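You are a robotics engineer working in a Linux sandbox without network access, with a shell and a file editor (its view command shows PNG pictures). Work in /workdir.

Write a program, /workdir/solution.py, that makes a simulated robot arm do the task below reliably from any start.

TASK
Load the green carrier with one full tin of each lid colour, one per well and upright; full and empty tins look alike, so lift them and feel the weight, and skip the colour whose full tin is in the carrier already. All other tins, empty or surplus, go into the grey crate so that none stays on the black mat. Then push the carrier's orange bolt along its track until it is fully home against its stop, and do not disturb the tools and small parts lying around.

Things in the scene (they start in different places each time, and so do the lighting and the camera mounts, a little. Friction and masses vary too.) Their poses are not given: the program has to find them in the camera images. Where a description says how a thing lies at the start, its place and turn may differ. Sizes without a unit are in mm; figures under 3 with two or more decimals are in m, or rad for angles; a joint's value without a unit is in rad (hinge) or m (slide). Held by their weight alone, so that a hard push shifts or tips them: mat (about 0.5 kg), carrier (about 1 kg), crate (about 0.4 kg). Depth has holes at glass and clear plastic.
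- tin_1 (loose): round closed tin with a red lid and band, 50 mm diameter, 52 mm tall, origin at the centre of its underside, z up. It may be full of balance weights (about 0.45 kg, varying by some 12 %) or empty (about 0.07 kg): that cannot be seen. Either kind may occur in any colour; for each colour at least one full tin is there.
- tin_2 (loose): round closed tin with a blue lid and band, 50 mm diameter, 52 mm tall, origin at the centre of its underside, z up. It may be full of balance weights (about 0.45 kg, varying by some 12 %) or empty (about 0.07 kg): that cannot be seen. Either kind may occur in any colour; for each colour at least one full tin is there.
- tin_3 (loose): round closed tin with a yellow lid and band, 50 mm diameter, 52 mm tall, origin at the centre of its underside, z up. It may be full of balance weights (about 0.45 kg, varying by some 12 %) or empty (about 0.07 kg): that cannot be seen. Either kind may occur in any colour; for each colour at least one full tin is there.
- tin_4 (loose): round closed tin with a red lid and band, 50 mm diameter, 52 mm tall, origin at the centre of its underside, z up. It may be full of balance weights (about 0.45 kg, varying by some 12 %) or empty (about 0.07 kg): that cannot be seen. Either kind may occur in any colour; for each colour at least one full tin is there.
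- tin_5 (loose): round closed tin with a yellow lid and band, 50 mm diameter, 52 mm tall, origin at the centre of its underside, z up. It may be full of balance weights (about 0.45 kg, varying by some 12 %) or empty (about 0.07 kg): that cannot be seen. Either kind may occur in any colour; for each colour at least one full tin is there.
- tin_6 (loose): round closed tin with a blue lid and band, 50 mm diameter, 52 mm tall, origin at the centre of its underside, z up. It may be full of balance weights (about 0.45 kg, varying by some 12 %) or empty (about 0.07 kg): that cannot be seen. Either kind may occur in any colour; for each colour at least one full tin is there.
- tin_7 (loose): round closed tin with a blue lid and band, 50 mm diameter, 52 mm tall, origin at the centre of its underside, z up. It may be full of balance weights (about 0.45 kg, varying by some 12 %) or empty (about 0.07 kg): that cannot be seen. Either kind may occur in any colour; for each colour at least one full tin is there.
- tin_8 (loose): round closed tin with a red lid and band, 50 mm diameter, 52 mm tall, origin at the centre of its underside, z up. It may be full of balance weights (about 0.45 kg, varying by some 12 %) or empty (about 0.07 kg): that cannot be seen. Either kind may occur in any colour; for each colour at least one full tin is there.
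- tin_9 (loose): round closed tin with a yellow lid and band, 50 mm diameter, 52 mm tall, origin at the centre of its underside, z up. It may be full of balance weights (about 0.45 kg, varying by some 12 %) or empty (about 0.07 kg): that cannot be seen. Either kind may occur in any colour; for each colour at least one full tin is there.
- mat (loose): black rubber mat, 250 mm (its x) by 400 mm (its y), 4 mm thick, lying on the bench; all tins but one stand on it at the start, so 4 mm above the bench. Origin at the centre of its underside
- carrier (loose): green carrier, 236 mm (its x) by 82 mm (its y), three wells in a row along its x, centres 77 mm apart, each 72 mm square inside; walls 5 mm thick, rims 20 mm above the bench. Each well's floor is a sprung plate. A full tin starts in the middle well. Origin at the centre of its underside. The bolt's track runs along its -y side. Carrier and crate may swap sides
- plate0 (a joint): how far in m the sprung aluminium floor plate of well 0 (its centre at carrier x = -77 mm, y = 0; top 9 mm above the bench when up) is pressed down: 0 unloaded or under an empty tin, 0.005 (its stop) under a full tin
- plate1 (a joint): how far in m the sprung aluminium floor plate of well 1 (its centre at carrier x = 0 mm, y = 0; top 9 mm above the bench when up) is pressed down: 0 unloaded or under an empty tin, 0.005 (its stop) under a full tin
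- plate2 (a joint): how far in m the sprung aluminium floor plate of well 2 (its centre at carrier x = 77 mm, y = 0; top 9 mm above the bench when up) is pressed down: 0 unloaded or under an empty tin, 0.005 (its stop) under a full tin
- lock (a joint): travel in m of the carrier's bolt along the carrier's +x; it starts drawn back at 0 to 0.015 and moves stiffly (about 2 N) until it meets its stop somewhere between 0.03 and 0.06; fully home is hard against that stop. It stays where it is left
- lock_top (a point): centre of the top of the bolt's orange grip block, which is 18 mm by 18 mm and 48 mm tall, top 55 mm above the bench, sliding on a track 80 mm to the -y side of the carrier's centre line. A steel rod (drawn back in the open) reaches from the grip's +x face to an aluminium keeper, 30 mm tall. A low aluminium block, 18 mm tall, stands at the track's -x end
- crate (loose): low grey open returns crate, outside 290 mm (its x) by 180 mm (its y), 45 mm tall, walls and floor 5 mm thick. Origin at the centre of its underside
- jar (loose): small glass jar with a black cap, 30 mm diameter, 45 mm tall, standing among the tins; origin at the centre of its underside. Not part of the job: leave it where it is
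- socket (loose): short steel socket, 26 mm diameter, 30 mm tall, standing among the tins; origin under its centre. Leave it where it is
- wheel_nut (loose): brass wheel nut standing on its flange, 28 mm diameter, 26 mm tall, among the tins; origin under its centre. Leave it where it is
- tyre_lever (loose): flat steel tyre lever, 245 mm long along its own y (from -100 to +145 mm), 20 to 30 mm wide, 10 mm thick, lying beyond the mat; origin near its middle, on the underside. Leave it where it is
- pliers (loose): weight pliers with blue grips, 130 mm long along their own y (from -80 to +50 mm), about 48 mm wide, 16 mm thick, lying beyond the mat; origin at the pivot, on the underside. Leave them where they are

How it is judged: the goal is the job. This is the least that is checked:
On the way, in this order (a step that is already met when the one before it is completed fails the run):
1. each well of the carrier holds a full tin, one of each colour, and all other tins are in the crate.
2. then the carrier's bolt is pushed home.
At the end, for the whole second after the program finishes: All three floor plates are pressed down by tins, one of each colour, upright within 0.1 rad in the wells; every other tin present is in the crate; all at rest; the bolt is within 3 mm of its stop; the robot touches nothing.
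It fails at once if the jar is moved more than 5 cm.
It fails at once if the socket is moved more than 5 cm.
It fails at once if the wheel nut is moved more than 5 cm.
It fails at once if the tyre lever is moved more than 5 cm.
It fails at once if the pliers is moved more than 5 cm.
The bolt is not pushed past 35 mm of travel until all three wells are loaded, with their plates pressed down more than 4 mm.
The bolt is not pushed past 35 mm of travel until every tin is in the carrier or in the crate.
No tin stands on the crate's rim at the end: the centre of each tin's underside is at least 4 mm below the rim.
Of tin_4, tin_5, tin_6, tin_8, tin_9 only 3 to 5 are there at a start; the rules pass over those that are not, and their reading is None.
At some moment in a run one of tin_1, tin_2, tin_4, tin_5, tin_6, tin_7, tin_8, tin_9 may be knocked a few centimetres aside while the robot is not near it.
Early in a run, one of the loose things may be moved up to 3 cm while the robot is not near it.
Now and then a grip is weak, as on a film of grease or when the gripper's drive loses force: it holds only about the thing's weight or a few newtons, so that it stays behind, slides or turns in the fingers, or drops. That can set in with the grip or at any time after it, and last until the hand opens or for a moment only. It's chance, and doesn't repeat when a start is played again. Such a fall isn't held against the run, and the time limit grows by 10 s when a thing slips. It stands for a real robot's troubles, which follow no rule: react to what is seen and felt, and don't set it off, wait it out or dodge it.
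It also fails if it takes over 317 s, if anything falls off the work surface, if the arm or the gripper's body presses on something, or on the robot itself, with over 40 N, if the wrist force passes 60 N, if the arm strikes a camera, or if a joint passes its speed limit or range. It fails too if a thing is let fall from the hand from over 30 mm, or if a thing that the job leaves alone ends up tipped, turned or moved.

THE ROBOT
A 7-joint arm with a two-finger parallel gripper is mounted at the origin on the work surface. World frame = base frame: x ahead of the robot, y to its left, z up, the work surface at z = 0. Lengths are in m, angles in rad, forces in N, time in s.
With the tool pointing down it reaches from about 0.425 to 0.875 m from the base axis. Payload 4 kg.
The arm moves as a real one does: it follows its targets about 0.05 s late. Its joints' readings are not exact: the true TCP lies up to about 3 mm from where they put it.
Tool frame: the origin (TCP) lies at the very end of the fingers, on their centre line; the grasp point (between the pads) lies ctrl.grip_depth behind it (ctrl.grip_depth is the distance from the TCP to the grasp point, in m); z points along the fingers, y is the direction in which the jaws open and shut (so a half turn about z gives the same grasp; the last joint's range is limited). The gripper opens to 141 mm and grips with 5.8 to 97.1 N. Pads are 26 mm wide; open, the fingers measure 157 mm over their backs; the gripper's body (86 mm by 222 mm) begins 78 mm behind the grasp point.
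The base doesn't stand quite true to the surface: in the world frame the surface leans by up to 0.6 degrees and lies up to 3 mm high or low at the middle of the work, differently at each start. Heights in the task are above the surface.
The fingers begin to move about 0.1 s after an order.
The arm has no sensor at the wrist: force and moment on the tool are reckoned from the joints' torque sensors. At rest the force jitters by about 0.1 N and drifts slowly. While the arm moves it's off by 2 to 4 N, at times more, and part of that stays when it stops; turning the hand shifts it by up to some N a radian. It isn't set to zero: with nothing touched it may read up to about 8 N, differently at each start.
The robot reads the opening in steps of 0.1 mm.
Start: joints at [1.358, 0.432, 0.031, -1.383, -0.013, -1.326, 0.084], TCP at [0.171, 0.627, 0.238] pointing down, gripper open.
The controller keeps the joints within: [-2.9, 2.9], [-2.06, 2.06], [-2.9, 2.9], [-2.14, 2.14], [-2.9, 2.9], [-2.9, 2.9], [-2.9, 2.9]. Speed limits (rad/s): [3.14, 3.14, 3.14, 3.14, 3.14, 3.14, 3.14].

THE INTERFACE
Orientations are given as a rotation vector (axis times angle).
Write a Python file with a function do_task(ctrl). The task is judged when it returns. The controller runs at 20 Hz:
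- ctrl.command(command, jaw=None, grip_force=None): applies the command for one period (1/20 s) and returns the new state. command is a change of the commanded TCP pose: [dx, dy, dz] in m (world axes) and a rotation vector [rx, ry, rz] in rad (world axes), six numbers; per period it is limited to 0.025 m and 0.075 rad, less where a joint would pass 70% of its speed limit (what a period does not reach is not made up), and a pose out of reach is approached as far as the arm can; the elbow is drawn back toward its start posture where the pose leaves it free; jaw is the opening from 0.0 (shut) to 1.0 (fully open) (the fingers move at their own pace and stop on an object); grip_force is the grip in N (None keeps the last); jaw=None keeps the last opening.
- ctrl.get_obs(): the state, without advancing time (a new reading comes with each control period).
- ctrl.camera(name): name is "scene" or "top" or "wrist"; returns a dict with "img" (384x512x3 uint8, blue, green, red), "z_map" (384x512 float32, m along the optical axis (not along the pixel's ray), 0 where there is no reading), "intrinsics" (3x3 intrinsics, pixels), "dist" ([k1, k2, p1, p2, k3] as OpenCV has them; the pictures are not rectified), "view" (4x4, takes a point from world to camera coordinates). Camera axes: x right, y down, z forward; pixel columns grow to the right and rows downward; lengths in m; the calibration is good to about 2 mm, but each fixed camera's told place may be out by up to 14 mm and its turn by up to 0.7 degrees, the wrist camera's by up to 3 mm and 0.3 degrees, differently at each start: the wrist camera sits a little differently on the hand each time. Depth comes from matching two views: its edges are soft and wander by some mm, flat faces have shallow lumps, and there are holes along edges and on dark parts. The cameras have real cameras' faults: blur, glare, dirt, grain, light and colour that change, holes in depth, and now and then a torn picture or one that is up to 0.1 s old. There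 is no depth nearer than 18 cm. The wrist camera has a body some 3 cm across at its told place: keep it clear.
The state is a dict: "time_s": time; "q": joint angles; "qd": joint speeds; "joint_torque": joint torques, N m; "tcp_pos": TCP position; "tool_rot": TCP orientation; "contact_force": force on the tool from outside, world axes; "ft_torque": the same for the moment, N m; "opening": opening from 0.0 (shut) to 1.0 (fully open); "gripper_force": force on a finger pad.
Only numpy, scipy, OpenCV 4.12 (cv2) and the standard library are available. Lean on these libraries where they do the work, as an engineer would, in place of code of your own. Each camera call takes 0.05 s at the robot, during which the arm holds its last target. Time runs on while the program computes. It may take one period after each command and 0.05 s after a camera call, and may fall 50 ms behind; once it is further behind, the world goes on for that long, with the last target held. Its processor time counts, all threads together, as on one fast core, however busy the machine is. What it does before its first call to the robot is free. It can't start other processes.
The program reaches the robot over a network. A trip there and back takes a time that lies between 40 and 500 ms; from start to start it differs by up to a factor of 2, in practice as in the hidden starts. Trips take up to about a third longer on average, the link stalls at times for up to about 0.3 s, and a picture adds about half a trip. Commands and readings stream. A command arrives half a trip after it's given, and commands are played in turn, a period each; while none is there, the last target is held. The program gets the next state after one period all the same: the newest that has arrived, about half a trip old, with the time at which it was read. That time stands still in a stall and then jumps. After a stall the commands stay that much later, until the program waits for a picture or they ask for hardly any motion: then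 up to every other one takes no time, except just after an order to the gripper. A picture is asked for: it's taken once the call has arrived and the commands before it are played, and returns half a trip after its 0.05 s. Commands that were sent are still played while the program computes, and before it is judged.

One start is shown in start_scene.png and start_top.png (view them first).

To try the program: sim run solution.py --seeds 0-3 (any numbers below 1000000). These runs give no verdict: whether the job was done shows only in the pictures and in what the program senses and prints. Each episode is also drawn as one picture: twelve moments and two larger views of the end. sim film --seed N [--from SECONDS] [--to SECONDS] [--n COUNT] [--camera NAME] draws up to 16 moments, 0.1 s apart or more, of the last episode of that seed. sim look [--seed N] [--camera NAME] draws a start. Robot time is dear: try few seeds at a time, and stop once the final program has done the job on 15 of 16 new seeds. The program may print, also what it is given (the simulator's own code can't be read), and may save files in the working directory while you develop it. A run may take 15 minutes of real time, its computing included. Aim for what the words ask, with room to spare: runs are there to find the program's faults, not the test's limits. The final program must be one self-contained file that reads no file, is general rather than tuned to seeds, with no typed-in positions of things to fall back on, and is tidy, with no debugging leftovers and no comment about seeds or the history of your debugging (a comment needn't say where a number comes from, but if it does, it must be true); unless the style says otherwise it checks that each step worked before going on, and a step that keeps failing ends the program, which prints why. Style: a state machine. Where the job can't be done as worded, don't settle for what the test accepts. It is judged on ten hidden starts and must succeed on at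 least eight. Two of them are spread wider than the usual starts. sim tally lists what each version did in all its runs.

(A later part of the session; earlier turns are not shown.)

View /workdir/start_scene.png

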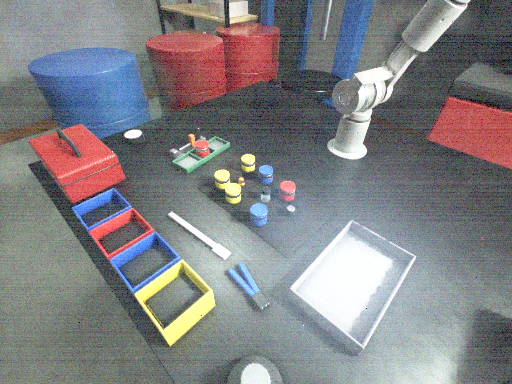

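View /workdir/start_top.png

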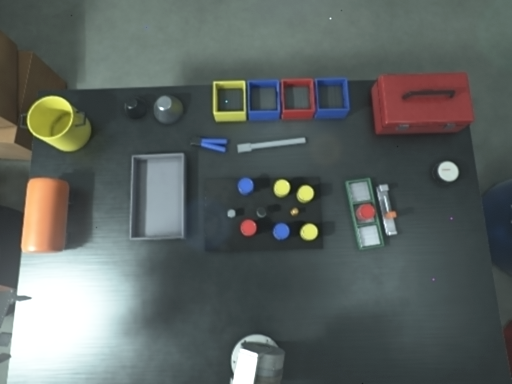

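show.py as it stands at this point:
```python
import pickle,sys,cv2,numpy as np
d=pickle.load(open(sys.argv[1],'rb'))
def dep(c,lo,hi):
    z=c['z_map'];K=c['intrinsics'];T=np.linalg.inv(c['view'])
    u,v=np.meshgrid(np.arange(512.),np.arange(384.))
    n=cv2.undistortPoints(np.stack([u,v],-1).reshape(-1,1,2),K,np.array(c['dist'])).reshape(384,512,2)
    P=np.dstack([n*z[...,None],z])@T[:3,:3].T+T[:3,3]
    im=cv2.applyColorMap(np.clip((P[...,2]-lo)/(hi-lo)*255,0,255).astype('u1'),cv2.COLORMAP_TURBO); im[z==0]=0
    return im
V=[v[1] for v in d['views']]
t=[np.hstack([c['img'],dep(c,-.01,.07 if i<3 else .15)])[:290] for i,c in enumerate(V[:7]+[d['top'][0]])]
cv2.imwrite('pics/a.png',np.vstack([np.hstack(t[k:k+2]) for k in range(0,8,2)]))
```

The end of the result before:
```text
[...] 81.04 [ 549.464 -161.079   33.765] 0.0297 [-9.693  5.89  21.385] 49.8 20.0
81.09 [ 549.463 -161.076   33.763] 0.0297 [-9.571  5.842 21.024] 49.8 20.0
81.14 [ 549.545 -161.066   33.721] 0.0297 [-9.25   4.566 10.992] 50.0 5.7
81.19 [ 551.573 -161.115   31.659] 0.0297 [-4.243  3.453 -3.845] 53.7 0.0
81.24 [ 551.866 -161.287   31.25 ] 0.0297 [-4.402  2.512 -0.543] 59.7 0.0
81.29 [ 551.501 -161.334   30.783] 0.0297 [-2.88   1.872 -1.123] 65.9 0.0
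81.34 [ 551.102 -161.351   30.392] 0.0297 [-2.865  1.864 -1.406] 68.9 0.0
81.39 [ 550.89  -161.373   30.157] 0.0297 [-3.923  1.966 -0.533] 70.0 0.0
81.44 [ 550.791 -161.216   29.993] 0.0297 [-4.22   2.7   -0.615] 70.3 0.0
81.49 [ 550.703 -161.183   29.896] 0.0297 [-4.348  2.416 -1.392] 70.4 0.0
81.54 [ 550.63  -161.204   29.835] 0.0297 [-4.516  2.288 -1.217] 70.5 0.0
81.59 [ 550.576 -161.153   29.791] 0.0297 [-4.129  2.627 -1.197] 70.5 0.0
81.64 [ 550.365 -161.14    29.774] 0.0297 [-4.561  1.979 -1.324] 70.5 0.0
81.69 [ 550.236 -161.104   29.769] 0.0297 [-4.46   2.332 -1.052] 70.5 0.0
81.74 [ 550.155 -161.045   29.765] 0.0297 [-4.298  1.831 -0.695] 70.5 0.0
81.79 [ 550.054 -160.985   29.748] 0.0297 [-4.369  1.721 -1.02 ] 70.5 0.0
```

```bash
cd /workdir; cat > solution.py <<'E'
"""Load the carrier with one full tin of each colour, crate the rest, push the bolt home.

Geometry comes from the wrist camera's depth, fused into a height map of the bench;
colours are voted on over many views.  `Job` is the state machine: each state checks
its own result and names the next state, or raises `Setback`, which leads to RECOVER.

Lengths are in m, angles in rad, forces in N.  A "height" is measured from the bench,
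a "z" in the world frame.
"""
from collections import Counter
from dataclasses import dataclass
from enum import Enum, auto

import cv2
import numpy as np
from scipy.optimize import least_squares
from scipy.spatial.transform import Rotation

# The robot.
PERIOD = 0.05
JAW_STROKE = 0.141
FINGER_THICKNESS, FINGER_WIDTH = 0.008, 0.026
BODY_HALF_X, BODY_HALF_Y, BODY_SETBACK = 0.043, 0.111, 0.0895
HAND_LENGTH = 0.35                  # roughly, from the wrist joint to the TCP
REACH_MIN, REACH_MAX = 0.425, 0.875
MAX_TWIST = 2.1                     # hand yaw allowed to either side of the arm's azimuth

# The things.
COLOURS = ("red", "yellow", "blue")
TIN_RADIUS, TIN_HEIGHT = 0.025, 0.052
EMPTY_WEIGHT, FULL_WEIGHT = 0.7, 4.4
WELL_X = (-0.077, 0.0, 0.077)
PLATE_UP, PLATE_DOWN = 0.009, 0.004
TRACK_Y, BOLT_SIZE, BOLT_TOP = -0.080, 0.018, 0.055
BOLT_LEAST_TRAVEL, BOLT_MOST_TRAVEL = 0.015, 0.060
CRATE_INSIDE = np.array([0.140, 0.085])     # half sizes
CRATE_FLOOR, CRATE_RIM = 0.005, 0.045

# How the job is done.
GRIP_FORCE = 22.0
GRIP_BELOW_LID = 0.023              # also keeps the held lid within the camera's depth range
CARRY_HEIGHT, HOVER_HEIGHT, INSPECT_HEIGHT, SURVEY_HEIGHT = 0.108, 0.15, 0.21, 0.39
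BUMP_FORCE = 9.0
MAX_SETBACKS = 5

UP = np.array([0.0, 0.0, 1.0])


class Setback(Exception):
    """A step did not work, but may be tried again."""


class Slip(Setback):
    """The tin has left the fingers."""


class GiveUp(Exception):
    """The job cannot be finished."""


def wrap(angle):
    return (angle + np.pi) % (2 * np.pi) - np.pi


def heading(angle):
    return np.array([np.cos(angle), np.sin(angle)])


def azimuth(xy):
    return np.arctan2(xy[1], xy[0])


def gap(a, b):
    """Horizontal distance between points."""
    return np.linalg.norm(np.asarray(a)[..., :2] - np.asarray(b)[..., :2], axis=-1)


def in_reach(xy, margin=0.0):
    radius = gap(xy, (0, 0))
    return (radius > REACH_MIN + margin) & (radius < REACH_MAX - margin)


def nearest_reachable(xy, margin=0.02):
    radius = gap(xy, (0, 0))
    return np.asarray(xy[:2]) / radius * np.clip(radius, REACH_MIN + margin, REACH_MAX - margin)


def outward_yaw(yaw, xy):
    """Of the two yaws that give the same grasp, the one with the camera facing outward."""
    return azimuth(xy) + wrap(2 * (yaw - azimuth(xy))) / 2


def hand_rotation(yaw, pitch=0.0):
    """Tool pointing down, leaning by `pitch` about its jaw axis toward its camera side."""
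    return Rotation.from_euler("ZYX", [yaw, pitch, np.pi])


# ---------------------------------------------------------------------------- motion

class Arm:
    """Smooth Cartesian moves on top of the incremental controller."""

    def __init__(self, ctrl):
        self.ctrl = ctrl
        self.obs = ctrl.get_obs()
        self.pos = np.array(self.obs["tcp_pos"])
        self.rot = Rotation.from_rotvec(self.obs["tool_rot"])
        self.yaw, self.pitch = self.rot.as_euler("ZYX")[:2]
        self.jaw = 1.0
        self.holding = False
        self.readings = [self.obs]

    @property
    def opening(self):
        return self.obs["opening"] * JAW_STROKE

    def force(self, count=3):
        return np.mean([o["contact_force"] for o in self.readings[-count:]], axis=0)

    def step(self, pos=None, rot=None):
        """Command one period; returns whether a new reading came with it."""
        pos = self.pos if pos is None else pos
        rot = self.rot if rot is None else rot
        change = np.r_[pos - self.pos, (rot * self.rot.inv()).as_rotvec()]
        self.pos, self.rot = pos, rot
        self.obs = self.ctrl.command(change, jaw=self.jaw, grip_force=GRIP_FORCE)
        fresh = self.obs["time_s"] > self.readings[-1]["time_s"]
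        if fresh:
            self.readings.append(self.obs)
        if self.holding and self.opening < 2 * TIN_RADIUS - 0.008:
            self.holding = False
            for share in (0.75, 0.5, 0.25):
                self.step(self.pos + share * change[:3])
            raise Slip("the tin slipped out of the fingers")
        return fresh

    def move(self, pos, yaw=None, pitch=None, via=None, speed=0.3, guard=None):
        """Minimum-jerk move, straight or along the polyline `via` (xy, ends included).

        Returns False if `guard` cut it short.
        """
        start, pos = self.pos, np.asarray(pos, float)
        angles = np.array([self.yaw, self.pitch])
        goal = np.array([self.yaw if yaw is None else yaw, self.pitch if pitch is None else pitch])
        line = np.array([start[:2], pos[:2]]) if via is None else via
        along = np.r_[0, np.cumsum(gap(line[1:], line[:-1]) + 1e-9)]
        length = np.hypot(along[-1], pos[2] - start[2])
        turn = np.linalg.norm(goal - angles)
        duration = 0.55 + max(length / speed, turn / 0.75)
        t = np.linspace(0, 1, int(duration / PERIOD) + 1)[1:]
        for s in 10 * t ** 3 - 15 * t ** 4 + 6 * t ** 5:
            xy = [np.interp(s * along[-1], along, line[:, k]) for k in (0, 1)]
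            self.yaw, self.pitch = angles + s * (goal - angles)
            self.step(np.r_[xy, start[2] + s * (pos[2] - start[2])],
                      hand_rotation(self.yaw, self.pitch))
            if guard and guard():
                return False
        return True

    def move_to_z(self, z, **options):
        return self.move(np.r_[self.pos[:2], z], **options)

    def settle(self, tolerance=0.003, guard=None):
        """Wait until the readings show the arm at rest on its target; False if it is not."""
        calm = 0
        for _ in range(40):
            if self.step():
                on_target = np.linalg.norm(self.obs["tcp_pos"] - self.pos) < tolerance
                calm = calm + 1 if on_target and np.abs(self.obs["qd"]).max() < 0.02 else 0
            if guard and guard():
                return False
            if calm >= 3:
                return True
        return False

    def adopt_reading(self, share=1.0):
        """Correct the book-kept target with what the free, resting arm reports."""
        self.pos = self.pos + share * (self.obs["tcp_pos"] - self.pos)
        error = Rotation.from_rotvec(self.obs["tool_rot"]) * self.rot.inv()
        self.rot = Rotation.from_rotvec(share * error.as_rotvec()) * self.rot

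    def lower(self, z, speed):
        """Go straight down, yielding at a contact; returns how far short of z it ended."""
        free = self.force()[2]

        def bumped():
            return self.force(2)[2] - free > BUMP_FORCE

        if self.move_to_z(z, speed=speed, guard=bumped):
            self.settle(guard=bumped)
        if not bumped():
            return 0.0
        contact_z = self.obs["tcp_pos"][2]
        self.step(np.r_[self.pos[:2], min(contact_z, self.pos[2] + 0.024)])
        return contact_z - z

    def set_jaws(self, width):
        self.jaw = float(np.clip(width / JAW_STROKE, 0, 1))

    def wait_for_jaws(self):
        """Wait until the fingers have reached their order or stopped on something."""
        for _ in range(50):
            self.step()
            last = self.readings[-3:]
            still = np.ptp([o["opening"] for o in last]) * JAW_STROKE < 0.0005
            squeezing = self.jaw == 0 and all(o["gripper_force"] > 1.0 for o in last)
            if abs(self.opening - self.jaw * JAW_STROKE) < 0.0015 or (still and squeezing):
                return

    def mean_lift_force(self, since, z_low):
        """Mean vertical force over the readings, from index `since`, taken moving above z_low."""
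        forces = [o["contact_force"][2] for o in self.readings[since:]
                  if o["tcp_pos"][2] > z_low and np.abs(o["qd"]).max() > 0.02]
        if len(forces) < 4:
            raise Setback("too few force readings to weigh with")
        return np.mean(forces)


# ------------------------------------------------------------------------ perception

class View:
    """One picture as a cloud of (x, y, height) points with their colour evidence."""

    _rays = {}

    def __init__(self, frame, bench, hand_z=None):
        depth = cv2.medianBlur(frame["z_map"], 3)
        to_world = np.linalg.inv(frame["view"])
        world = (self.rays(frame) * depth[..., None]) @ to_world[:3, :3].T + to_world[:3, 3]
        valid = depth > 0
        box = np.ones((3, 3), np.uint8)
        # Soft depth edges give points in mid-air; they show as very steep surfaces.
        solid = valid & (cv2.dilate(depth, box) - cv2.erode(depth, box) < 0.016 * depth)
        hand = np.zeros_like(valid)
        if hand_z is not None:
            near = (~valid | (world[..., 2] > hand_z - 0.035)).astype(np.uint8)
            labels = cv2.connectedComponents(cv2.morphologyEx(near, cv2.MORPH_OPEN, box))[1]
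            hand = (labels == labels[-1, labels.shape[1] // 2]) & (labels > 0)
            hand = cv2.dilate(hand.astype(np.uint8), np.ones((11, 11), np.uint8)) > 0
        self.near_hand = world[hand & solid]
        keep = valid & ~hand
        self.points, self.solid = world[keep], solid[keep]
        self.plane = bench.fit_plane(self.points[self.solid][::23])
        self.points[:, 2] -= self.points[:, :2] @ self.plane[:2] + self.plane[2]
        self.pixels = cv2.blur(frame["img"], (3, 3))[keep]

    @classmethod
    def rays(cls, frame):
        key = np.asarray(frame["intrinsics"]).tobytes()
        if key not in cls._rays:
            rows, cols = frame["z_map"].shape
            grid = np.dstack(np.meshgrid(np.arange(cols), np.arange(rows))).astype(np.float32)
            xy = cv2.undistortPoints(grid.reshape(-1, 1, 2), np.asarray(frame["intrinsics"]),
                                     np.asarray(frame["dist"], float))
            cls._rays[key] = np.dstack([xy.reshape(rows, cols, 2), np.ones((rows, cols))])
        return cls._rays[key]

    def colour_votes(self, selection):
        """For each selected point, how strongly (0 to 1) it shows each of COLOURS."""
        pixels = self.pixels[selection]
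        if not len(pixels):
            return np.zeros((0, 3))
        hue = cv2.cvtColor(pixels[None], cv2.COLOR_BGR2HSV)[0, :, 0].astype(int) * 2
        strength = np.clip((np.ptp(pixels, axis=1) - 30.0) / 60, 0, 1)
        kinds = [(hue > 325) | (hue < 20), (hue > 38) & (hue < 80), (hue > 190) & (hue < 250)]
        return np.stack(kinds, axis=1) * strength[:, None]


def winning_colour(votes):
    order = np.argsort(votes)
    clear = votes[order[-1]] > max(0.08, 3 * votes[order[-2]])
    return COLOURS[order[-1]] if clear else None


class Bench:
    """Height and colour map of the work area; a newer view overrides an older one."""

    CELL = 0.002
    ORIGIN = np.array([0.05, -0.9])
    SHAPE = (480, 900)

    def __init__(self):
        self.height = np.full(self.SHAPE, np.nan, np.float32)
        self.floor = np.full(self.SHAPE, np.nan, np.float32)     # bench, mat, crate bottom
        self.votes = np.zeros(self.SHAPE + (3,), np.float32)
        self.clutter = np.zeros(self.SHAPE, np.float32)          # tall things around the work
        self.plane = np.zeros(3)

    @classmethod
    def cells(cls, points):
        index = np.floor((np.asarray(points)[..., :2] - cls.ORIGIN) / cls.CELL).astype(int)
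        return tuple(np.clip(index[..., k], 0, cls.SHAPE[k] - 1) for k in (0, 1))

    @classmethod
    def place(cls, cell):
        return cls.ORIGIN + (np.asarray(cell) + 0.5) * cls.CELL

    @classmethod
    def raster(cls, points):
        """Highest point in each cell, pinholes filled; NaN where nothing was seen."""
        top = np.full(cls.SHAPE, -1.0, np.float32)
        np.maximum.at(top, cls.cells(points), points[:, 2].astype(np.float32))
        top = np.where(top > -1, top, cv2.morphologyEx(top, cv2.MORPH_CLOSE, np.ones((3, 3))))
        return np.where(top > -1, top, np.nan)

    @classmethod
    def paint_disc(cls, image, xy, radius, value):
        row, col = cls.cells(xy)
        cv2.circle(image, (int(col), int(row)), round(radius / cls.CELL), value, -1)

    def z(self, xy, height=0.0):
        return float(np.dot(xy[:2], self.plane[:2]) + self.plane[2] + height)

    def fit_plane(self, world):
        """The bench plane as one view sees it: the lower envelope of its lowest points."""
        z = world[:, 2] - np.nan_to_num(self.floor[self.cells(world)])
        low = np.abs(z) < 0.025
        if low.sum() < 100:
            return self.plane
        basis, z = np.c_[world[low, :2], np.ones(low.sum())], z[low]
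        plane = self.plane
        for iteration in range(16):
            residual = z - basis @ plane
            if iteration < 12:
                weight = np.where(residual > 0, 0.15, 0.85) / np.maximum(np.abs(residual), 4e-4)
            else:
                weight = (np.abs(residual) < 0.0018) + 1e-6
            plane = np.linalg.solve((basis.T * weight) @ basis, (basis.T * weight) @ z)
        return plane

    def add(self, view):
        self.plane = view.plane
        new = self.raster(view.points[view.solid])
        seen = ~np.isnan(new)
        self.votes[seen & ~(np.abs(new - self.height) < 0.012)] = 0
        self.height[seen] = new[seen]
        first = np.isnan(self.floor) & (new < 0.008)
        self.floor[first] = np.where(new[first] > 0.0025, 0.004, 0.0)
        raised = view.solid & (view.points[:, 2] > 0.03)
        np.maximum.at(self.votes, self.cells(view.points[raised]),
                      view.colour_votes(raised).astype(np.float32))

    def erase(self, xy, radius):
        self.paint_disc(self.height, xy, radius, 0.004)
        self.paint_disc(self.votes, xy, radius, (0, 0, 0))

    def patch(self, layer, xy, half=0.012):
        (r0, r1), (c0, c1) = self.cells([xy[:2] - half, xy[:2] + half])
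        return layer[r0:r1 + 1, c0:c1 + 1]

    def top_votes(self, xy):
        return self.patch(self.votes, xy, 0.015).mean(axis=(0, 1))

    def blobs(self):
        """Raised patches as large as a tin, upright or not."""
        raised = (self.height > 0.036).astype(np.uint8)
        unseen = np.isnan(self.height)
        raised[unseen] = cv2.morphologyEx(raised, cv2.MORPH_CLOSE, np.ones((5, 5)))[unseen]
        width = cv2.distanceTransform(raised, cv2.DIST_L2, 5) * self.CELL
        found = []
        while width.max() > 0.0165:
            cell = np.unravel_index(width.argmax(), self.SHAPE)
            xy, radius = self.place(cell), width[cell]
            self.paint_disc(width, xy, radius + 0.014, 0)
            top = self.patch(self.height, xy)
            low, high = np.nanpercentile(top, [10, 90])
            if radius < 0.032 and high < 0.12 and in_reach(xy, -0.06) and not self.clutter[cell]:
                found.append(Blob(xy, high, high - low < 0.003 + 0.02 * high,
                                  winning_colour(self.top_votes(xy))))
        return found


@dataclass
class Blob:
    """A likely tin, as the map shows it."""
    xy: np.ndarray
    top: float
    level: bool
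    colour: str


@dataclass
class Tin:
    """A tin measured from close by: its middle, and its axis, which points to the lid."""
    centre: np.ndarray
    axis: np.ndarray
    colour: str = None

    @property
    def tilt(self):
        return np.arccos(np.clip(self.axis[2], -1, 1))

    @property
    def half_height(self):
        return TIN_HEIGHT / 2 * abs(self.axis[2]) + TIN_RADIUS * np.hypot(*self.axis[:2])

    def coordinates(self, points):
        """Distance of the points along the axis and from it."""
        offset = points - self.centre
        along = offset @ self.axis
        return along, np.linalg.norm(offset - along[:, None] * self.axis, axis=1)

    def distance(self, points):
        """Signed distance of the points from the tin's surface."""
        along, radial = self.coordinates(points)
        a, r = np.abs(along) - TIN_HEIGHT / 2, radial - TIN_RADIUS
        return np.hypot(np.maximum(a, 0), np.maximum(r, 0)) + np.minimum(np.maximum(a, r), 0)


def fit_cylinder(points, start):
    """Refine a tin's pose on surface points; also returns the share of points that fit."""
    points = points[::max(1, len(points) // 300)]
    across = np.linalg.svd(start.axis[None])[2][1:]

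    def tin_at(p):
        axis = start.axis + p[3:] @ across / TIN_RADIUS
        return Tin(start.centre + p[:3], axis / np.linalg.norm(axis))

    fit = least_squares(lambda p: np.r_[tin_at(p).distance(points), 0.05 * p], np.zeros(5),
                        loss="cauchy", f_scale=0.0015, x_scale=0.005, max_nfev=25, ftol=1e-4)
    tin = tin_at(fit.x)
    return tin, np.mean(np.abs(tin.distance(points)) < 0.0015)


def measure_tin(view, xy):
    """The tin at xy, in whatever attitude; None unless a whole one is in view there."""
    close = gap(view.points, xy) < 0.05
    points, solid = view.points[close], view.solid[close]
    middle = points[solid & (gap(points, xy) < 0.015), 2]
    if len(middle) < 30:
        return None
    top = np.percentile(middle, 90)
    surface = points[solid & (gap(points, xy) < 0.028) & (points[:, 2] > max(top - 0.028, 0.024))]
    if len(surface) < 100:
        return None
    tin, share = fit_cylinder(surface, Tin(np.r_[xy, top - TIN_HEIGHT / 2], UP))
    if share < 0.9:
        axes = [np.r_[heading(a), 0.0] for a in np.arange(4) * np.pi / 4]
        axes += [np.r_[heading(a), 1.0] / np.sqrt(2) for a in np.arange(6) * np.pi / 3]
        fits = [fit_cylinder(surface, Tin(np.r_[xy, top - 0.025 - 0.012 * a[2]], a)) for a in axes]
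        tin, share = max(fits + [(tin, share + 0.05)], key=lambda fit: fit[1])
    if share < 0.65:
        return None
    if tin.axis[2] < 0:
        tin.axis = -tin.axis
    # The surface fit leaves the tin free to slide along the face in view: centre it there.
    across = np.linalg.svd(tin.axis[None])[2][1:]
    for _ in range(3):
        along, radial = tin.coordinates(points)
        if tin.tilt < 0.8:
            face = points[(np.abs(along - TIN_HEIGHT / 2) < 0.003) & (radial < TIN_RADIUS + 0.003)]
            if len(face) < 50:
                return None
            flat = ((face - tin.centre) @ across.T * 1000).astype(np.float32)
            hull = cv2.moments(cv2.convexHull(flat))
            tin.centre = tin.centre + np.array([hull["m10"], hull["m01"]]) / hull["m00"] / 1000 @ across
            extent = hull["m00"] * 1e-6 / (np.pi * TIN_RADIUS ** 2)
        else:
            side = along[solid & (np.abs(radial - TIN_RADIUS) < 0.002) & (np.abs(along) < 0.032)
                         & (points[:, 2] > tin.centre[2] + 0.005)]
            if len(side) < 50:
                return None
            ends = np.percentile(side, [2, 98])
            tin.centre = tin.centre + ends.mean() * tin.axis
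            extent = np.ptp(ends) / TIN_HEIGHT
    return tin if extent > 0.75 else None


class Box:
    """An open box (carrier or crate), located by the tops of its walls."""

    def __init__(self, name, half_x, half_y, dividers, band):
        self.name, self.band = name, band
        self.half = np.array([half_x, half_y])
        self.cross_walls = np.array([-half_x, *dividers, half_x])
        self.xy, self.yaw = None, 0.0

    def to_local(self, points, pose=None):
        x, y, yaw = (*self.xy, self.yaw) if pose is None else pose
        c, s = np.cos(yaw), np.sin(yaw)
        return (np.asarray(points)[..., :2] - (x, y)) @ np.array([[c, -s], [s, c]])

    def to_world(self, local):
        c, s = np.cos(self.yaw), np.sin(self.yaw)
        return np.asarray(local) @ np.array([[c, s], [-s, c]]) + self.xy

    def wall_distance(self, local):
        beyond = np.maximum(np.abs(local) - self.half, 0)
        to_long = np.hypot(np.abs(local[..., 1]) - self.half[1], beyond[..., 0])
        to_cross = np.abs(local[..., :1] - self.cross_walls).min(axis=-1)
        return np.minimum(to_long, np.hypot(to_cross, beyond[..., 1]))

    def outline(self):
        """Points along the middle of the walls, in the world."""
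        xs, ys = (np.arange(-h, h, 0.002) for h in self.half)
        local = [(x, y) for y in (-self.half[1], self.half[1]) for x in xs]
        return self.to_world(local + [(x, y) for x in self.cross_walls for y in ys])

    def locate(self, points):
        """Find the box anywhere, or, once known, near its last pose; True if it was seen."""
        cell, known = 2 * Bench.CELL, self.xy is not None
        top = Bench.raster(points)
        in_band = ((top > self.band[0]) & (top < self.band[1])).astype(np.float32)
        in_band = cv2.resize(in_band, None, fx=0.5, fy=0.5, interpolation=cv2.INTER_AREA)
        size = int(np.linalg.norm(self.half + 0.02) / cell)
        grid = np.moveaxis(np.mgrid[-size:size + 1, -size:size + 1], 0, -1) * cell
        image, corner = np.pad(in_band, size), np.zeros(2, int)
        yaws = np.radians(np.arange(-90, 90, 4))
        if known:
            corner = np.maximum((self.xy - Bench.ORIGIN) // cell - 10, 0).astype(int)
            image = image[corner[0]:corner[0] + 2 * size + 21, corner[1]:corner[1] + 2 * size + 21]
            yaws = self.yaw + np.radians(np.arange(-12, 13, 3))
        best, pose = -np.inf, None
        for yaw in yaws:
            distance = self.wall_distance(self.to_local(grid, (0, 0, yaw)))
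            wall, beside = distance < 0.005, (distance > 0.009) & (distance < 0.018)
            template = (wall / wall.sum() - beside / beside.sum()).astype(np.float32)
            score = cv2.matchTemplate(image, template, cv2.TM_CCORR)
            spots = np.moveaxis(np.indices(score.shape), 0, -1) + corner
            spots = Bench.ORIGIN + (spots + 0.5) * cell
            if known:
                score = score - 0.4 * gap(spots, self.xy) - 0.05 * abs(yaw - self.yaw)
            peak = np.unravel_index(score.argmax(), score.shape)
            if score[peak] > best:
                best, pose = score[peak], np.r_[spots[peak], yaw]
        self.score = best
        if best < (0.05 if known else 0.15):
            return False
        walls = points[(points[:, 2] > self.band[0]) & (points[:, 2] < self.band[1])]
        walls = walls[(self.wall_distance(self.to_local(walls, pose)) < 0.009)
                      & (top[Bench.cells(walls)] < self.band[1])]
        walls = walls[::max(1, len(walls) // 1200)]
        prior = np.r_[self.xy, self.yaw] if known else pose
        fit = least_squares(
            lambda p: np.r_[self.wall_distance(self.to_local(walls, p)), 0.2 * (p - prior) * (1, 1, 0.1)],
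            pose, loss="soft_l1", f_scale=0.003, x_scale=(0.01, 0.01, 0.1), max_nfev=20)
        self.xy, self.yaw = fit.x[:2], fit.x[2]
        return True


class Obstacles:
    """Horizontal room around points, from everything that rises to about their height."""

    LAYER = 0.006

    def __init__(self, bench, crate, without=None):
        self.height = np.nan_to_num(bench.height)
        if without is not None:
            cells = np.nonzero(self.height > 0.008)
            points = np.c_[Bench.place(np.transpose(cells)), self.height[cells]]
            own = without.distance(points) < 0.005
            self.height[cells[0][own], cells[1][own]] = 0
        self.height = np.maximum(cv2.medianBlur(self.height, 3), bench.clutter)
        for xy in crate.outline():
            Bench.paint_disc(self.height, xy, 0.002, CRATE_RIM)
        self.layers = {}

    def room(self, points):
        points = np.asarray(points)
        layer = np.clip(points[..., 2] // self.LAYER - 1, 2, 30).astype(int)
        rows, cols = Bench.cells(points)
        room = np.empty(layer.shape)
        for k in np.unique(layer):
            if k not in self.layers:
                free = (self.height < k * self.LAYER).astype(np.uint8)
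                self.layers[k] = cv2.distanceTransform(free, cv2.DIST_L2, 5) * Bench.CELL
            room[layer == k] = self.layers[k][rows[layer == k], cols[layer == k]]
        return room

    def hand_room(self, tcp, yaw, pitch, opening):
        """Least room around fingers and body; `tcp` holds one or many (x, y, height)."""
        fingers = [(x, side * y, z) for x in np.linspace(-0.5, 0.5, 5) * FINGER_WIDTH
                   for y in (opening / 2, opening / 2 + FINGER_THICKNESS)
                   for side in (-1, 1) for z in (0, -0.03)]
        body = [(x, y, -BODY_SETBACK - z) for x in np.linspace(-1, 1, 5) * BODY_HALF_X
                for y in np.linspace(-1, 1, 11) * BODY_HALF_Y for z in (0, 0.025)]
        shape = hand_rotation(yaw, pitch).apply(fingers + body)
        margin = np.r_[np.zeros(len(fingers)), np.full(len(body), 0.012)]
        return (self.room(np.asarray(tcp)[..., None, :] + shape) - margin).min(axis=-1)

    def route(self, start, goal, fragile):
        """A smooth curve along which a falling tin would most likely land on bare bench."""
        span = goal - start
        normal = np.array([-span[1], span[0]]) / max(np.linalg.norm(span), 1e-6)
        bows = np.linspace(-0.2, 0.2, 11)
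        shapes = np.array([(a, b, lead) for a in bows for b in bows for lead in (0.05, 0.33)])
        first = start + shapes[:, 2:] * span + shapes[:, :1] * normal
        second = goal - shapes[:, 2:] * span + shapes[:, 1:2] * normal
        t = np.linspace(0, 1, 60)[None, :, None]
        curves = ((1 - t) ** 3 * start + 3 * t * (1 - t) ** 2 * first[:, None]
                  + 3 * t ** 2 * (1 - t) * second[:, None] + t ** 3 * goal)
        on_floor = np.dstack([curves, np.zeros(curves.shape[:2])])
        to_fragile = cv2.distanceTransform((~fragile).astype(np.uint8), cv2.DIST_L2, 5) * Bench.CELL
        cost = (1 + 4 * np.clip((0.04 - self.room(on_floor)) / 0.02, 0, 1)
                + 15 * np.clip((0.06 - to_fragile[Bench.cells(curves)]) / 0.04, 0, 1)
                + 200 * ~in_reach(curves, 0.005)
                + 200 * (self.room(on_floor + 0.1 * UP) < BODY_HALF_Y))
        return curves[(cost[:, 1:] * gap(curves[:, 1:], curves[:, :-1])).sum(axis=1).argmin()]


# --------------------------------------------------------------------- state machine

class State(Enum):
    SURVEY = auto()
    CHOOSE = auto()
    MEASURE = auto()
    GRASP = auto()
    WEIGH = auto()
    LOAD = auto()
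    DISCARD = auto()
    RIGHT = auto()
    RECOVER = auto()
    AUDIT = auto()
    PUSH_BOLT = auto()
    DONE = auto()


@dataclass
class Grasp:
    tcp: np.ndarray         # x, y, height
    yaw: float
    pitch: float
    opening: float
    room: float


class Job:
    def __init__(self, ctrl):
        self.ctrl = ctrl
        self.arm = Arm(ctrl)
        self.bench = Bench()
        self.carrier = Box("carrier", 0.1155, 0.0385, (-0.0385, 0.0385), (0.0135, 0.026))
        self.crate = Box("crate", 0.1425, 0.0875, (), (0.028, 0.050))
        self.wells = [None, None, None]     # colour of the full tin seen to be seated in each
        self.tin_count = 0
        self.slips = 0
        self.not_tins = []                  # places where a close look showed no tin
        self.reweighed = Counter()          # tins taken back out of the crate, by colour
        self.crated = []                    # (xy, weight) of the tins weighed and put in the crate
        self.target = self.tin = self.grip = self.held = self.weight = None
        self.setbacks = Counter()

    def run(self):
        state = State.SURVEY
        while state is not State.DONE:
            try:
                following = getattr(self, state.name.lower())()
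                self.setbacks[state] = 0
                state = following
            except Setback as setback:
                self.say(f"{state.name}: {setback}")
                self.slips += isinstance(setback, Slip)
                self.setbacks[state] += 1
                if self.setbacks[state] >= MAX_SETBACKS:
                    raise GiveUp(f"{state.name} keeps failing: {setback}") from None
                state = State.RECOVER if self.tin_count else State.SURVEY

    def say(self, text):
        print(f"{self.arm.obs['time_s']:6.1f} s  {text}")

    # ---- looking

    def look(self):
        arm = self.arm
        arm.adopt_reading(0.5 if arm.settle() else 1.0)
        view = View(self.ctrl.camera("wrist"), self.bench, arm.pos[2])
        self.bench.add(view)
        return view

    def go(self, xy, height, yaw=None):
        """Move the empty hand, pointing down, to a height from which it clears everything."""
        xy = nearest_reachable(xy, 0.01)
        yaw = azimuth(xy) if yaw is None else yaw
        t = np.linspace(0, 1, 30)[:, None]
        line = [nearest_reachable(p, 0.005) for p in (1 - t) * self.arm.pos[:2] + t * xy]
        line = np.array([self.arm.pos[:2]] + line[1:])
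        self.arm.move(np.r_[xy, self.bench.z(xy, height)], yaw, 0.0, via=line)

    def sweep(self, radius=0.58, azimuths=(0.66, 0.22, -0.22, -0.66)):
        """Map the reachable part of the bench from high up; returns all the points seen."""
        self.arm.set_jaws(JAW_STROKE)
        views = []
        for angle in sorted(azimuths, reverse=bool(self.arm.pos[1] > 0)):
            self.go(radius * heading(angle), SURVEY_HEIGHT, angle / 3)
            views.append(self.look())
        return np.vstack([view.points for view in views])

    def wide_sweep(self):
        return np.vstack([self.sweep(0.46, (1.0, 0.35, -0.35, -1.0)),
                          self.sweep(0.68, (0.7, 0.0, -0.7))])

    def inspect(self, box):
        """Look at the carrier or the crate from above, and bring its pose up to date."""
        self.arm.set_jaws(JAW_STROKE)
        yaw = outward_yaw(box.yaw, box.xy)
        height = INSPECT_HEIGHT + (0.05 if box is self.crate else 0.0)
        for shift in (0.045, 0.01, 0.07):
            self.go(box.xy - shift * heading(yaw), height, yaw)
            view = self.look()
            if box.locate(view.points):
                return view
        raise Setback(f"the {box.name} is not where it was")

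    def inspect_wells(self):
        """Note which wells hold an upright tin that presses its plate down."""
        view = self.inspect(self.carrier)
        self.wells = [None, None, None]
        for k in (1, 0, 2):
            centre = self.well(k)
            near = [b for b in self.bench.blobs() if gap(b.xy, centre) < 0.022]
            tin = measure_tin(view, near[0].xy) if near else None
            if tin is None:
                continue
            colour = self.colour_of(tin, view)
            underside = tin.centre[2] - TIN_HEIGHT / 2
            self.say(f"  well {k}: {colour} underside {underside*1000:.1f} tilt {tin.tilt:.3f} at {self.carrier.to_local(tin.centre)*1000}")  # DEV
            if underside < (PLATE_UP + PLATE_DOWN) / 2 and tin.tilt < 0.07 and colour not in self.wells:
                self.wells[k] = colour
        return view

    def well(self, k):
        return self.carrier.to_world((WELL_X[k], 0.0))

    def colour_of(self, tin, view):
        close = np.flatnonzero(gap(view.points, tin.centre) < 0.04)
        on_tin = close[np.abs(tin.distance(view.points[close])) < 0.003]
        votes = view.colour_votes(on_tin).sum(axis=0) / max(len(on_tin), 1)
        return winning_colour(votes + self.bench.top_votes(tin.centre))

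    def in_crate(self, blob):
        inside = np.all(np.abs(self.crate.to_local(blob.xy)) < CRATE_INSIDE - 0.017)
        return inside and blob.top < CRATE_FLOOR + TIN_HEIGHT + 0.006

    def sort_blobs(self):
        """The tins on the map that still need handling, and those in the crate."""
        seated = [self.well(k) for k in range(3) if self.wells[k]]
        blobs = [b for b in self.bench.blobs()
                 if all(gap(b.xy, xy) > 0.025 for xy in seated + self.not_tins)]
        return [b for b in blobs if not self.in_crate(b)], [b for b in blobs if self.in_crate(b)]

    def wanted(self, colour):
        return colour not in self.wells

    # ---- states

    def survey(self):
        overview = View(self.ctrl.camera("top"), self.bench)
        tall = overview.points[(overview.points[:, 2] > 0.085) & (overview.points[:, 0] > 0.36)]
        tall = cv2.medianBlur(np.nan_to_num(cv2.dilate(np.nan_to_num(Bench.raster(tall)), None)), 5)
        self.bench.clutter = cv2.dilate(tall, np.ones((15, 15), np.uint8))
        self.carrier.xy = self.crate.xy = None
        points = self.wide_sweep() if self.setbacks[State.SURVEY] else self.sweep()
        for box in (self.carrier, self.crate):
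            if not box.locate(points):
                raise Setback(f"cannot find the {box.name}")
        # The walls look the same from both ends; the bolt's rod and keeper tell -y from +y.
        track = [self.carrier.to_world([(x, side * TRACK_Y) for x in np.arange(-0.08, 0.08, 0.002)])
                 for side in (1, -1)]
        top = Bench.raster(points)
        fittings = [np.mean(np.abs(top[Bench.cells(line)] - 0.025) < 0.011) for line in track]
        if fittings[1] > fittings[0]:
            self.carrier.yaw = wrap(self.carrier.yaw + np.pi)
        self.say(f"  carrier {self.carrier.xy} {self.carrier.yaw:.3f} {self.carrier.score:.2f} {fittings} crate {self.crate.xy} {self.crate.yaw:.3f} {self.crate.score:.2f}")  # DEV
        self.inspect_wells()
        if not self.wells[1]:
            raise Setback("cannot make out the tin in the middle well")
        loose, crated = self.sort_blobs()
        self.tin_count = 1 + len(loose) + len(crated)
        self.say(f"{self.wells[1]} is loaded already; to sort: {', '.join(str(b.colour) for b in loose)}")
        return State.CHOOSE

    def choose(self):
        """Take upright tins first, working away from the crate."""
        loose, crated = self.sort_blobs()
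        if loose:
            self.target = min(loose, key=lambda b: (b.top < 0.08, not b.level, gap(b.xy, self.crate.xy)))
            return State.MEASURE
        missing = [c for c in COLOURS if self.wanted(c)]
        if not missing:
            return State.AUDIT
        if not self.audited:
            return State.AUDIT
        # Every colour has a full tin, so this one fell into the crate or was misjudged.
        colour = missing[0]
        suspects = [b for b in crated if b.colour in (colour, None)]
        if self.reweighed[colour] >= 2 * len(suspects):
            raise GiveUp(f"no full {colour} tin was found")
        self.reweighed[colour] += 1
        self.target = max(suspects, key=lambda b: self.recorded_weight(b.xy))
        return State.MEASURE

    audited = False

    def recorded_weight(self, xy):
        weights = [weight for spot, weight in self.crated if gap(spot, xy) < 0.02]
        return weights[-1] if weights else FULL_WEIGHT

    def measure(self):
        """Hover over the target, measure it afresh and plan the grasp."""
        xy = self.target.xy
        self.arm.set_jaws(0.09)
        yaw = azimuth(xy) / 2
        for attempt in range(4):
            height = max(HOVER_HEIGHT, self.target.top + 0.085) + 0.015 * attempt
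            self.go(xy - 0.015 * heading(yaw), height, yaw)
            view = self.look()
            near = [b for b in self.bench.blobs() if gap(b.xy, xy) < 0.045]
            if not near:
                self.say("the tin is no longer there; looking around")
                self.go(xy - 0.04 * heading(yaw), SURVEY_HEIGHT - 0.1, yaw)
                self.look()
                return State.CHOOSE
            seen = min(near, key=lambda b: gap(b.xy, xy)).xy
            moved, xy = gap(seen, xy) > 0.015, seen
            tin = None if moved else measure_tin(view, xy)
            if tin:
                tin.colour = self.colour_of(tin, view)
                if tin.colour:
                    break
            if not moved:
                yaw = azimuth(xy) + 0.8 * (-1) ** attempt
        else:
            self.not_tins.append(xy)
            raise Setback(f"the thing at {np.round(xy, 3)} does not look like a tin")
        self.tin = tin
        self.grip = self.plan_grasp(tin)
        self.say(f"  tin {tin.colour} {np.round(tin.centre*1000,1)} tilt {tin.tilt:.3f} grasp yaw {self.grip.yaw:.2f} pitch {self.grip.pitch:.2f} open {self.grip.opening} room {self.grip.room*1000:.1f}")  # DEV
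        return State.GRASP

    def plan_grasp(self, tin):
        obstacles = Obstacles(self.bench, self.crate, without=tin)
        tcp = tin.centre + (TIN_HEIGHT / 2 - GRIP_BELOW_LID) * UP
        options = []
        for yaw in azimuth(tcp) + np.radians(np.arange(-90, 90, 7.5)):
            for opening in (0.074, 0.066, 0.060):
                room = obstacles.hand_room(tcp, yaw, 0.0, opening)
                slack = (opening - 2 * TIN_RADIUS) / 2
                score = min(room, slack + 0.006) + 0.1 * min(room, 0.03) - 0.002 * abs(yaw - self.arm.yaw)
                options.append((score, Grasp(tcp, yaw, 0.0, opening, room)))
        grasp = max(options, key=lambda option: option[0])[1]
        if grasp.room < 0.002:
            raise Setback("there is no room for the fingers")
        return grasp

    def grasp(self):
        arm, grip, tin = self.arm, self.grip, self.tin
        z = self.bench.z(grip.tcp, grip.tcp[2])
        arm.set_jaws(grip.opening)
        arm.move(np.r_[grip.tcp[:2], z + 0.085], grip.yaw, grip.pitch)
        if not arm.settle():
            arm.adopt_reading()
            raise Setback("the arm cannot get above the tin")
        mark = len(arm.readings)
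        if arm.lower(z, speed=0.08) > 0.004:
            raise Setback("the fingers met something on the way down")
        self.tare = arm.mean_lift_force(mark, z)
        arm.set_jaws(0.0)
        arm.wait_for_jaws()
        if abs(arm.opening - 2 * TIN_RADIUS) > 0.006:
            raise Setback(f"the fingers closed to {arm.opening * 1000:.0f} mm, not on a tin")
        arm.holding = True
        self.audited = False
        self.weight = None
        self.pick_z = z
        to_hand = arm.rot.inv()
        self.held = Tin(to_hand.apply(tin.centre - grip.tcp), to_hand.apply(tin.axis), tin.colour)
        self.lift_mark = len(arm.readings)
        arm.move_to_z(max(self.bench.z(grip.tcp, CARRY_HEIGHT), z + 0.06), speed=0.08)
        arm.settle()
        self.bench.erase(tin.centre, TIN_RADIUS + 0.004)
        return State.WEIGH if self.wanted(tin.colour) else State.DISCARD

    def weigh(self):
        """Compare the force while lifting with that on the way down empty-handed.

        The force error changes as the arm moves and freezes when it stops, so it is
        averaged in motion; an unclear result is improved by more strokes.
        """
        arm, top = self.arm, self.arm.pos[2]
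        middle = (EMPTY_WEIGHT + FULL_WEIGHT) / 2
        for stroke in range(3):
            self.weight = self.tare - arm.mean_lift_force(self.lift_mark, self.pick_z + 0.012)
            self.say(f"  weight {self.weight:.2f} tare {self.tare:.2f}")  # DEV
            if stroke == 2 or (stroke and abs(self.weight - middle) > 1.0):
                break
            arm.move_to_z(self.pick_z + 0.027, speed=0.08)
            arm.move_to_z(top, speed=0.08)
            arm.settle()
        full = self.weight > middle
        self.say(f"{self.held.colour} tin weighs {self.weight:.1f} N: {'full' if full else 'empty'}")
        return State.LOAD if full else State.DISCARD

    def check_grip(self, view):
        """Update the pose of the held tin, which may have slid or turned in the fingers."""
        points = self.arm.rot.inv().apply(view.near_hand - self.arm.obs["tcp_pos"])
        points = points[(np.abs(points[:, 1]) < 0.018) & (np.abs(points[:, 0]) < 0.045) & (points[:, 2] < 0.05)]
        if len(points) < 150:
            return
        start = Tin(self.held.centre.copy(), self.held.axis)
        start.centre[2] = np.median(points[:, 2]) + self.held.half_height
        tin, share = fit_cylinder(points, start)
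        self.say(f"  held {np.round(tin.centre*1000,1)} {np.round(tin.axis,3)} share {share:.2f} n {len(points)}")  # DEV
        if share > 0.6:
            self.held = Tin(tin.centre * (1, 0, 1), tin.axis, self.held.colour)

    def carry(self, xy, yaw):
        obstacles = Obstacles(self.bench, self.crate)
        fragile = (obstacles.height > 0.009).astype(np.uint8)
        for blob in self.bench.blobs():
            Bench.paint_disc(fragile, blob.xy, TIN_RADIUS + 0.008, 0)
        cells = np.nonzero(fragile)
        spots = Bench.place(np.transpose(cells))
        for box, border in ((self.crate, (0.012, 0.012)), (self.carrier, (0.012, 0.065))):
            own = np.all(np.abs(box.to_local(spots)) < box.half + border, axis=1)
            fragile[cells[0][own], cells[1][own]] = 0
        route = obstacles.route(self.arm.pos[:2], xy, fragile > 0)
        self.arm.move(np.r_[xy, self.bench.z(xy, CARRY_HEIGHT)], yaw, via=route, speed=0.22)

    def set_down(self, xy, yaw, floor):
        """Stand the held tin on a floor at xy, let go and rise clear."""
        arm = self.arm
        rot = hand_rotation(yaw, arm.pitch)
        tin = Tin(rot.apply(self.held.centre), rot.apply(self.held.axis))
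        tcp = xy - tin.centre[:2]
        z = self.bench.z(xy, floor + tin.half_height - tin.centre[2] + 0.0005)
        if gap(tcp, arm.pos) > 0.002 or abs(yaw - arm.yaw) > 0.03:
            arm.move(np.r_[tcp, arm.pos[2]], yaw)
        short = arm.lower(z, speed=0.06)
        self.say(f"  set down short {short*1000:.1f} force {arm.force()}")  # DEV
        if short > 0.008:
            arm.move_to_z(self.bench.z(xy, CARRY_HEIGHT))
            return False
        arm.holding = False
        arm.set_jaws(2 * TIN_RADIUS + 0.011)
        arm.wait_for_jaws()
        arm.move_to_z(z + 0.07, speed=0.2)
        return True

    def load(self):
        colour = self.held.colour
        yaw = outward_yaw(self.carrier.yaw, self.carrier.xy)
        blobs = self.bench.blobs()
        free = [k for k in range(3) if all(gap(b.xy, self.well(k)) > 0.055 for b in blobs)]
        if not free:
            return State.DISCARD
        k = min(free, key=lambda k: gap(self.well(k), (0, 0)))
        self.carry(nearest_reachable(self.well(k) - 0.015 * heading(yaw), 0.005), yaw)
        view = self.look()
        self.check_grip(view)
        before = np.r_[self.carrier.xy, self.carrier.yaw]  # DEV
        self.carrier.locate(view.points)
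        self.say(f"  carrier shift {np.round((np.r_[self.carrier.xy, self.carrier.yaw]-before)*1000,1)} score {self.carrier.score:.2f}")  # DEV
        if not self.set_down(self.well(k), outward_yaw(self.carrier.yaw, self.carrier.xy), PLATE_DOWN):
            raise Setback("the tin met something on its way into the well")
        self.inspect_wells()
        if self.wells[k] != colour:
            raise Setback(f"the {colour} tin does not sit on a pressed plate")
        self.say(f"{colour} is loaded in well {k}")
        return State.CHOOSE

    def crate_spot(self):
        """A free place in the crate and the hand's yaw for it; far corners fill first."""
        obstacles = Obstacles(self.bench, self.crate)
        local = np.array([(x, y) for x in np.arange(-0.105, 0.106, 0.0075)
                          for y in np.arange(-0.05, 0.051, 0.01)])
        spots = self.crate.to_world(local)
        tcp = np.c_[spots, np.full(len(spots), CRATE_FLOOR + TIN_HEIGHT - GRIP_BELOW_LID)]
        tin_room = obstacles.room(tcp * (1, 1, 0)) - TIN_RADIUS
        rows = [(x, y) for x in (-0.09, 0.0, 0.09) for y in (-0.04, 0.04)]
        disorder = gap(local[:, None], rows).min(axis=1)
        liking = 0.01 * gap(spots, self.carrier.xy) + 0.005 * gap(spots, (0, 0)) - 0.15 * disorder
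        best = (-np.inf,)
        for turn in np.radians([0, 45, -45, 90]):
            yaw = outward_yaw(self.crate.yaw + turn, self.crate.xy)
            room = np.minimum(tin_room, obstacles.hand_room(tcp, yaw, 0.0, 2 * TIN_RADIUS + 0.011) + 0.004)
            score = np.minimum(room, 0.009) + liking - 0.001 * abs(turn) - ~in_reach(spots, 0.02)
            k = score.argmax()
            if score[k] > best[0]:
                best = (score[k], spots[k], yaw, room[k])
        if best[3] < 0.004:
            raise GiveUp("there is no room left in the crate")
        return best[1:3]

    def discard(self):
        self.carry(*self.crate_spot())
        view = self.look()
        self.check_grip(view)
        before = np.r_[self.crate.xy, self.crate.yaw]  # DEV
        self.crate.locate(view.points)
        self.say(f"  crate shift {np.round((np.r_[self.crate.xy, self.crate.yaw]-before)*1000,1)} score {self.crate.score:.2f}")  # DEV
        xy, yaw = self.crate_spot()
        if not self.set_down(xy, yaw, CRATE_FLOOR):
            raise Setback("the tin met something on its way into the crate")
        if self.weight is not None:
            self.crated.append((xy, self.weight))
        self.inspect(self.crate)
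        if not any(gap(b.xy, xy) < 0.04 for b in self.sort_blobs()[1]):
            raise Setback("the tin is not seen in the crate")
        self.say(f"{self.held.colour} tin is in the crate at {np.round(self.crate.to_local(xy)*1000)}")
        return State.CHOOSE

    def recover(self):
        """Get the hand clear and see how things lie now."""
        arm = self.arm
        if arm.holding:
            raise GiveUp("holding")
        arm.move_to_z(max(arm.pos[2], self.bench.z(arm.pos, HOVER_HEIGHT)), speed=0.15)
        arm.set_jaws(JAW_STROKE)
        yaw = azimuth(arm.pos) / 2
        self.go(arm.pos[:2] - 0.04 * heading(yaw), SURVEY_HEIGHT - 0.08, yaw)
        self.look()
        return State.CHOOSE

    def audit(self):
        """Map everything afresh; the bolt is only pushed when every tin is accounted for."""
        self.not_tins = []
        self.inspect_wells()
        self.sweep()
        loose, crated = self.sort_blobs()
        found = len(loose) + len(crated) + sum(c is not None for c in self.wells)
        self.say(f"audit: wells {self.wells}, {len(crated)} in the crate, {len(loose)} loose, of {self.tin_count}")
        self.audited = True
        if loose or None in self.wells:
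            return State.CHOOSE
        return State.PUSH_BOLT

    def find_bolt(self, view):
        """The bolt's grip block in the carrier's frame."""
        top = view.points[np.abs(view.points[:, 2] - BOLT_TOP) < 0.005]
        local = self.carrier.to_local(top)
        local = local[(np.abs(local[:, 1] - TRACK_Y) < 0.016) & (np.abs(local[:, 0]) < 0.12)]
        if len(local) < 40:
            raise Setback("cannot see the bolt")
        local = local[gap(local, np.median(local, axis=0)) < BOLT_SIZE]
        return np.percentile(local, [4, 96], axis=0).mean(axis=0)

    def push_bolt(self):
        arm = self.arm
        bolt = self.find_bolt(self.inspect_wells())
        yaw = outward_yaw(self.carrier.yaw, self.carrier.xy)
        direction = np.r_[heading(self.carrier.yaw), 0.0]
        run_up = 0.010
        start = self.carrier.to_world(bolt - ((BOLT_SIZE + FINGER_WIDTH) / 2 + run_up, 0))
        arm.set_jaws(0.002)
        self.go(start, CARRY_HEIGHT, yaw)
        arm.settle()
        arm.lower(self.bench.z(start, 0.034), speed=0.08)
        free = arm.force()
        origin = arm.pos
        self.say(f"  bolt {bolt*1000} mark {len(arm.readings)}")  # DEV
        while (arm.pos - origin) @ direction < run_up + BOLT_MOST_TRAVEL + 0.005:
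            arm.step(arm.pos + 0.008 * PERIOD * direction)
            push = (free - arm.force(4)) @ direction
            if push > 9.0:
                break
        for _ in range(8):
            arm.step()
        self.say(f"  pushed {(arm.pos - origin) @ direction*1000:.1f} force {(free - arm.force(4)) @ direction:.1f}")  # DEV
        arm.move(arm.pos - 0.010 * direction)
        arm.move_to_z(self.bench.z(start, HOVER_HEIGHT))
        before = np.r_[self.carrier.xy, self.carrier.yaw]  # DEV
        after = self.find_bolt(self.inspect_wells())
        self.say(f"  bolt {after*1000} carrier shift {np.round((np.r_[self.carrier.xy, self.carrier.yaw]-before)*1000,1)}")  # DEV
        return State.DONE


def do_task(ctrl):
    job = Job(ctrl)
    try:
        job.run()
        job.say("done")
    except GiveUp as reason:
        job.say(f"stopped: {reason}")
E
cat > devtail.py <<'E'


import pickle as _pk, time as _tm, traceback as _tb
class _Rec:
    def __init__(s,c): s.c=c; s.log=[]; s.frames=[]; s.grip_depth=c.grip_depth; s.job=None
    def get_obs(s): return s.c.get_obs()
    def command(s,*a,**k):
        o=s.c.command(*a,**k); s.log.append(dict(o,cmd=s.job.arm.pos.copy(),hold=s.job.arm.holding,jaw=k.get('jaw'),yaw=s.job.arm.yaw)); return o
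    def camera(s,n):
        f=s.c.camera(n); s.frames.append((n,len(s.log),s.log[-1] if s.log else None,f)); return f
def do_task(ctrl):
    r=_Rec(ctrl); job=Job(r); r.job=job
    try:
        (globals().get('_scenario') or Job.run)(job); job.say('done')
    except GiveUp as e: job.say(f'stopped: {e}')
    except Exception: print(_tb.format_exc())
    name='data/r%d.pkl'%(_tm.time_ns()//1000%10**9); print('SAVED',name)
    _pk.dump(dict(log=r.log,frames=r.frames,height=job.bench.height),open(name,'wb'))
E
cat > dev.sh <<'E'
#!/bin/bash
# usage: dev.sh "seeds" [scenario file]
cd /workdir; cat solution.py $2 devtail.py > dev.py
for s in $1; do ( sim run dev.py --seeds $s > data/out$s.txt 2>&1; f=$(grep -o 'data/r[0-9]*.pkl' data/out$s.txt); [ -n "$f" ] && mv $f data/s$s.pkl ) & done; wait
for s in $1; do cat data/out$s.txt; done
E
chmod +x dev.sh
cat > off.py <<'E'
import pickle,sys,time,numpy as np,cv2
from solution import *
np.set_printoptions(precision=4,suppress=True,linewidth=200)
def col(M,lo=-.005,hi=.07):
    im=cv2.applyColorMap(np.clip((np.nan_to_num(M)-lo)/(hi-lo)*255,0,255).astype('u1'),cv2.COLORMAP_TURBO); im[np.isnan(M)]=0; return im[::-1,::-1]
if __name__=='__main__':
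  ims=[]
  for f in ['q11','q2','p0']:
    d=pickle.load(open(f'data/{f}.pkl','rb')); b=Bench(); P=[]
    for o,c,_ in d['views'][:3]:
        t=time.process_time(); v=View(c,b,o['tcp_pos'][2]); t1=time.process_time(); b.add(v); print('view',t1-t,time.process_time()-t1,v.plane); P.append(v.points)
    P=np.vstack(P); ims.append(col(b.height))
    t=time.process_time(); B=b.blobs(); print(time.process_time()-t)
    for x in B: print(x)
    boxes=[Box("carrier", 0.1155, 0.0385, (-0.0385, 0.0385), (0.0135, 0.026)),Box("crate", 0.1425, 0.0875, (), (0.028, 0.050))]
    for x in boxes:
        t=time.process_time(); print(x.locate(P),x.xy,x.yaw,x.score,time.process_time()-t)
    for o,c,_ in d['views'][3:]:
        v=View(c,b,o['tcp_pos'][2]); b.add(v)
        if o['opening']>.4:
            t=time.process_time(); print(measure_tin(v,o['tcp_pos'][:2]),time.process_time()-t,v.plane)
        else:
            pts=Rotation.from_rotvec(o['tool_rot']).inv().apply(v.near_hand-o['tcp_pos']); pts=pts[(abs(pts[:,1])<.018)&(abs(pts[:,0])<.045)&(pts[:,2]<.05)]
            print('   held',len(pts),fit_cylinder(pts,Tin(np.array([0,0,np.median(pts[:,2])+.026]),-UP)))
  cv2.imwrite('pics/a.png',np.vstack(ims))
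E
python3 off.py
```

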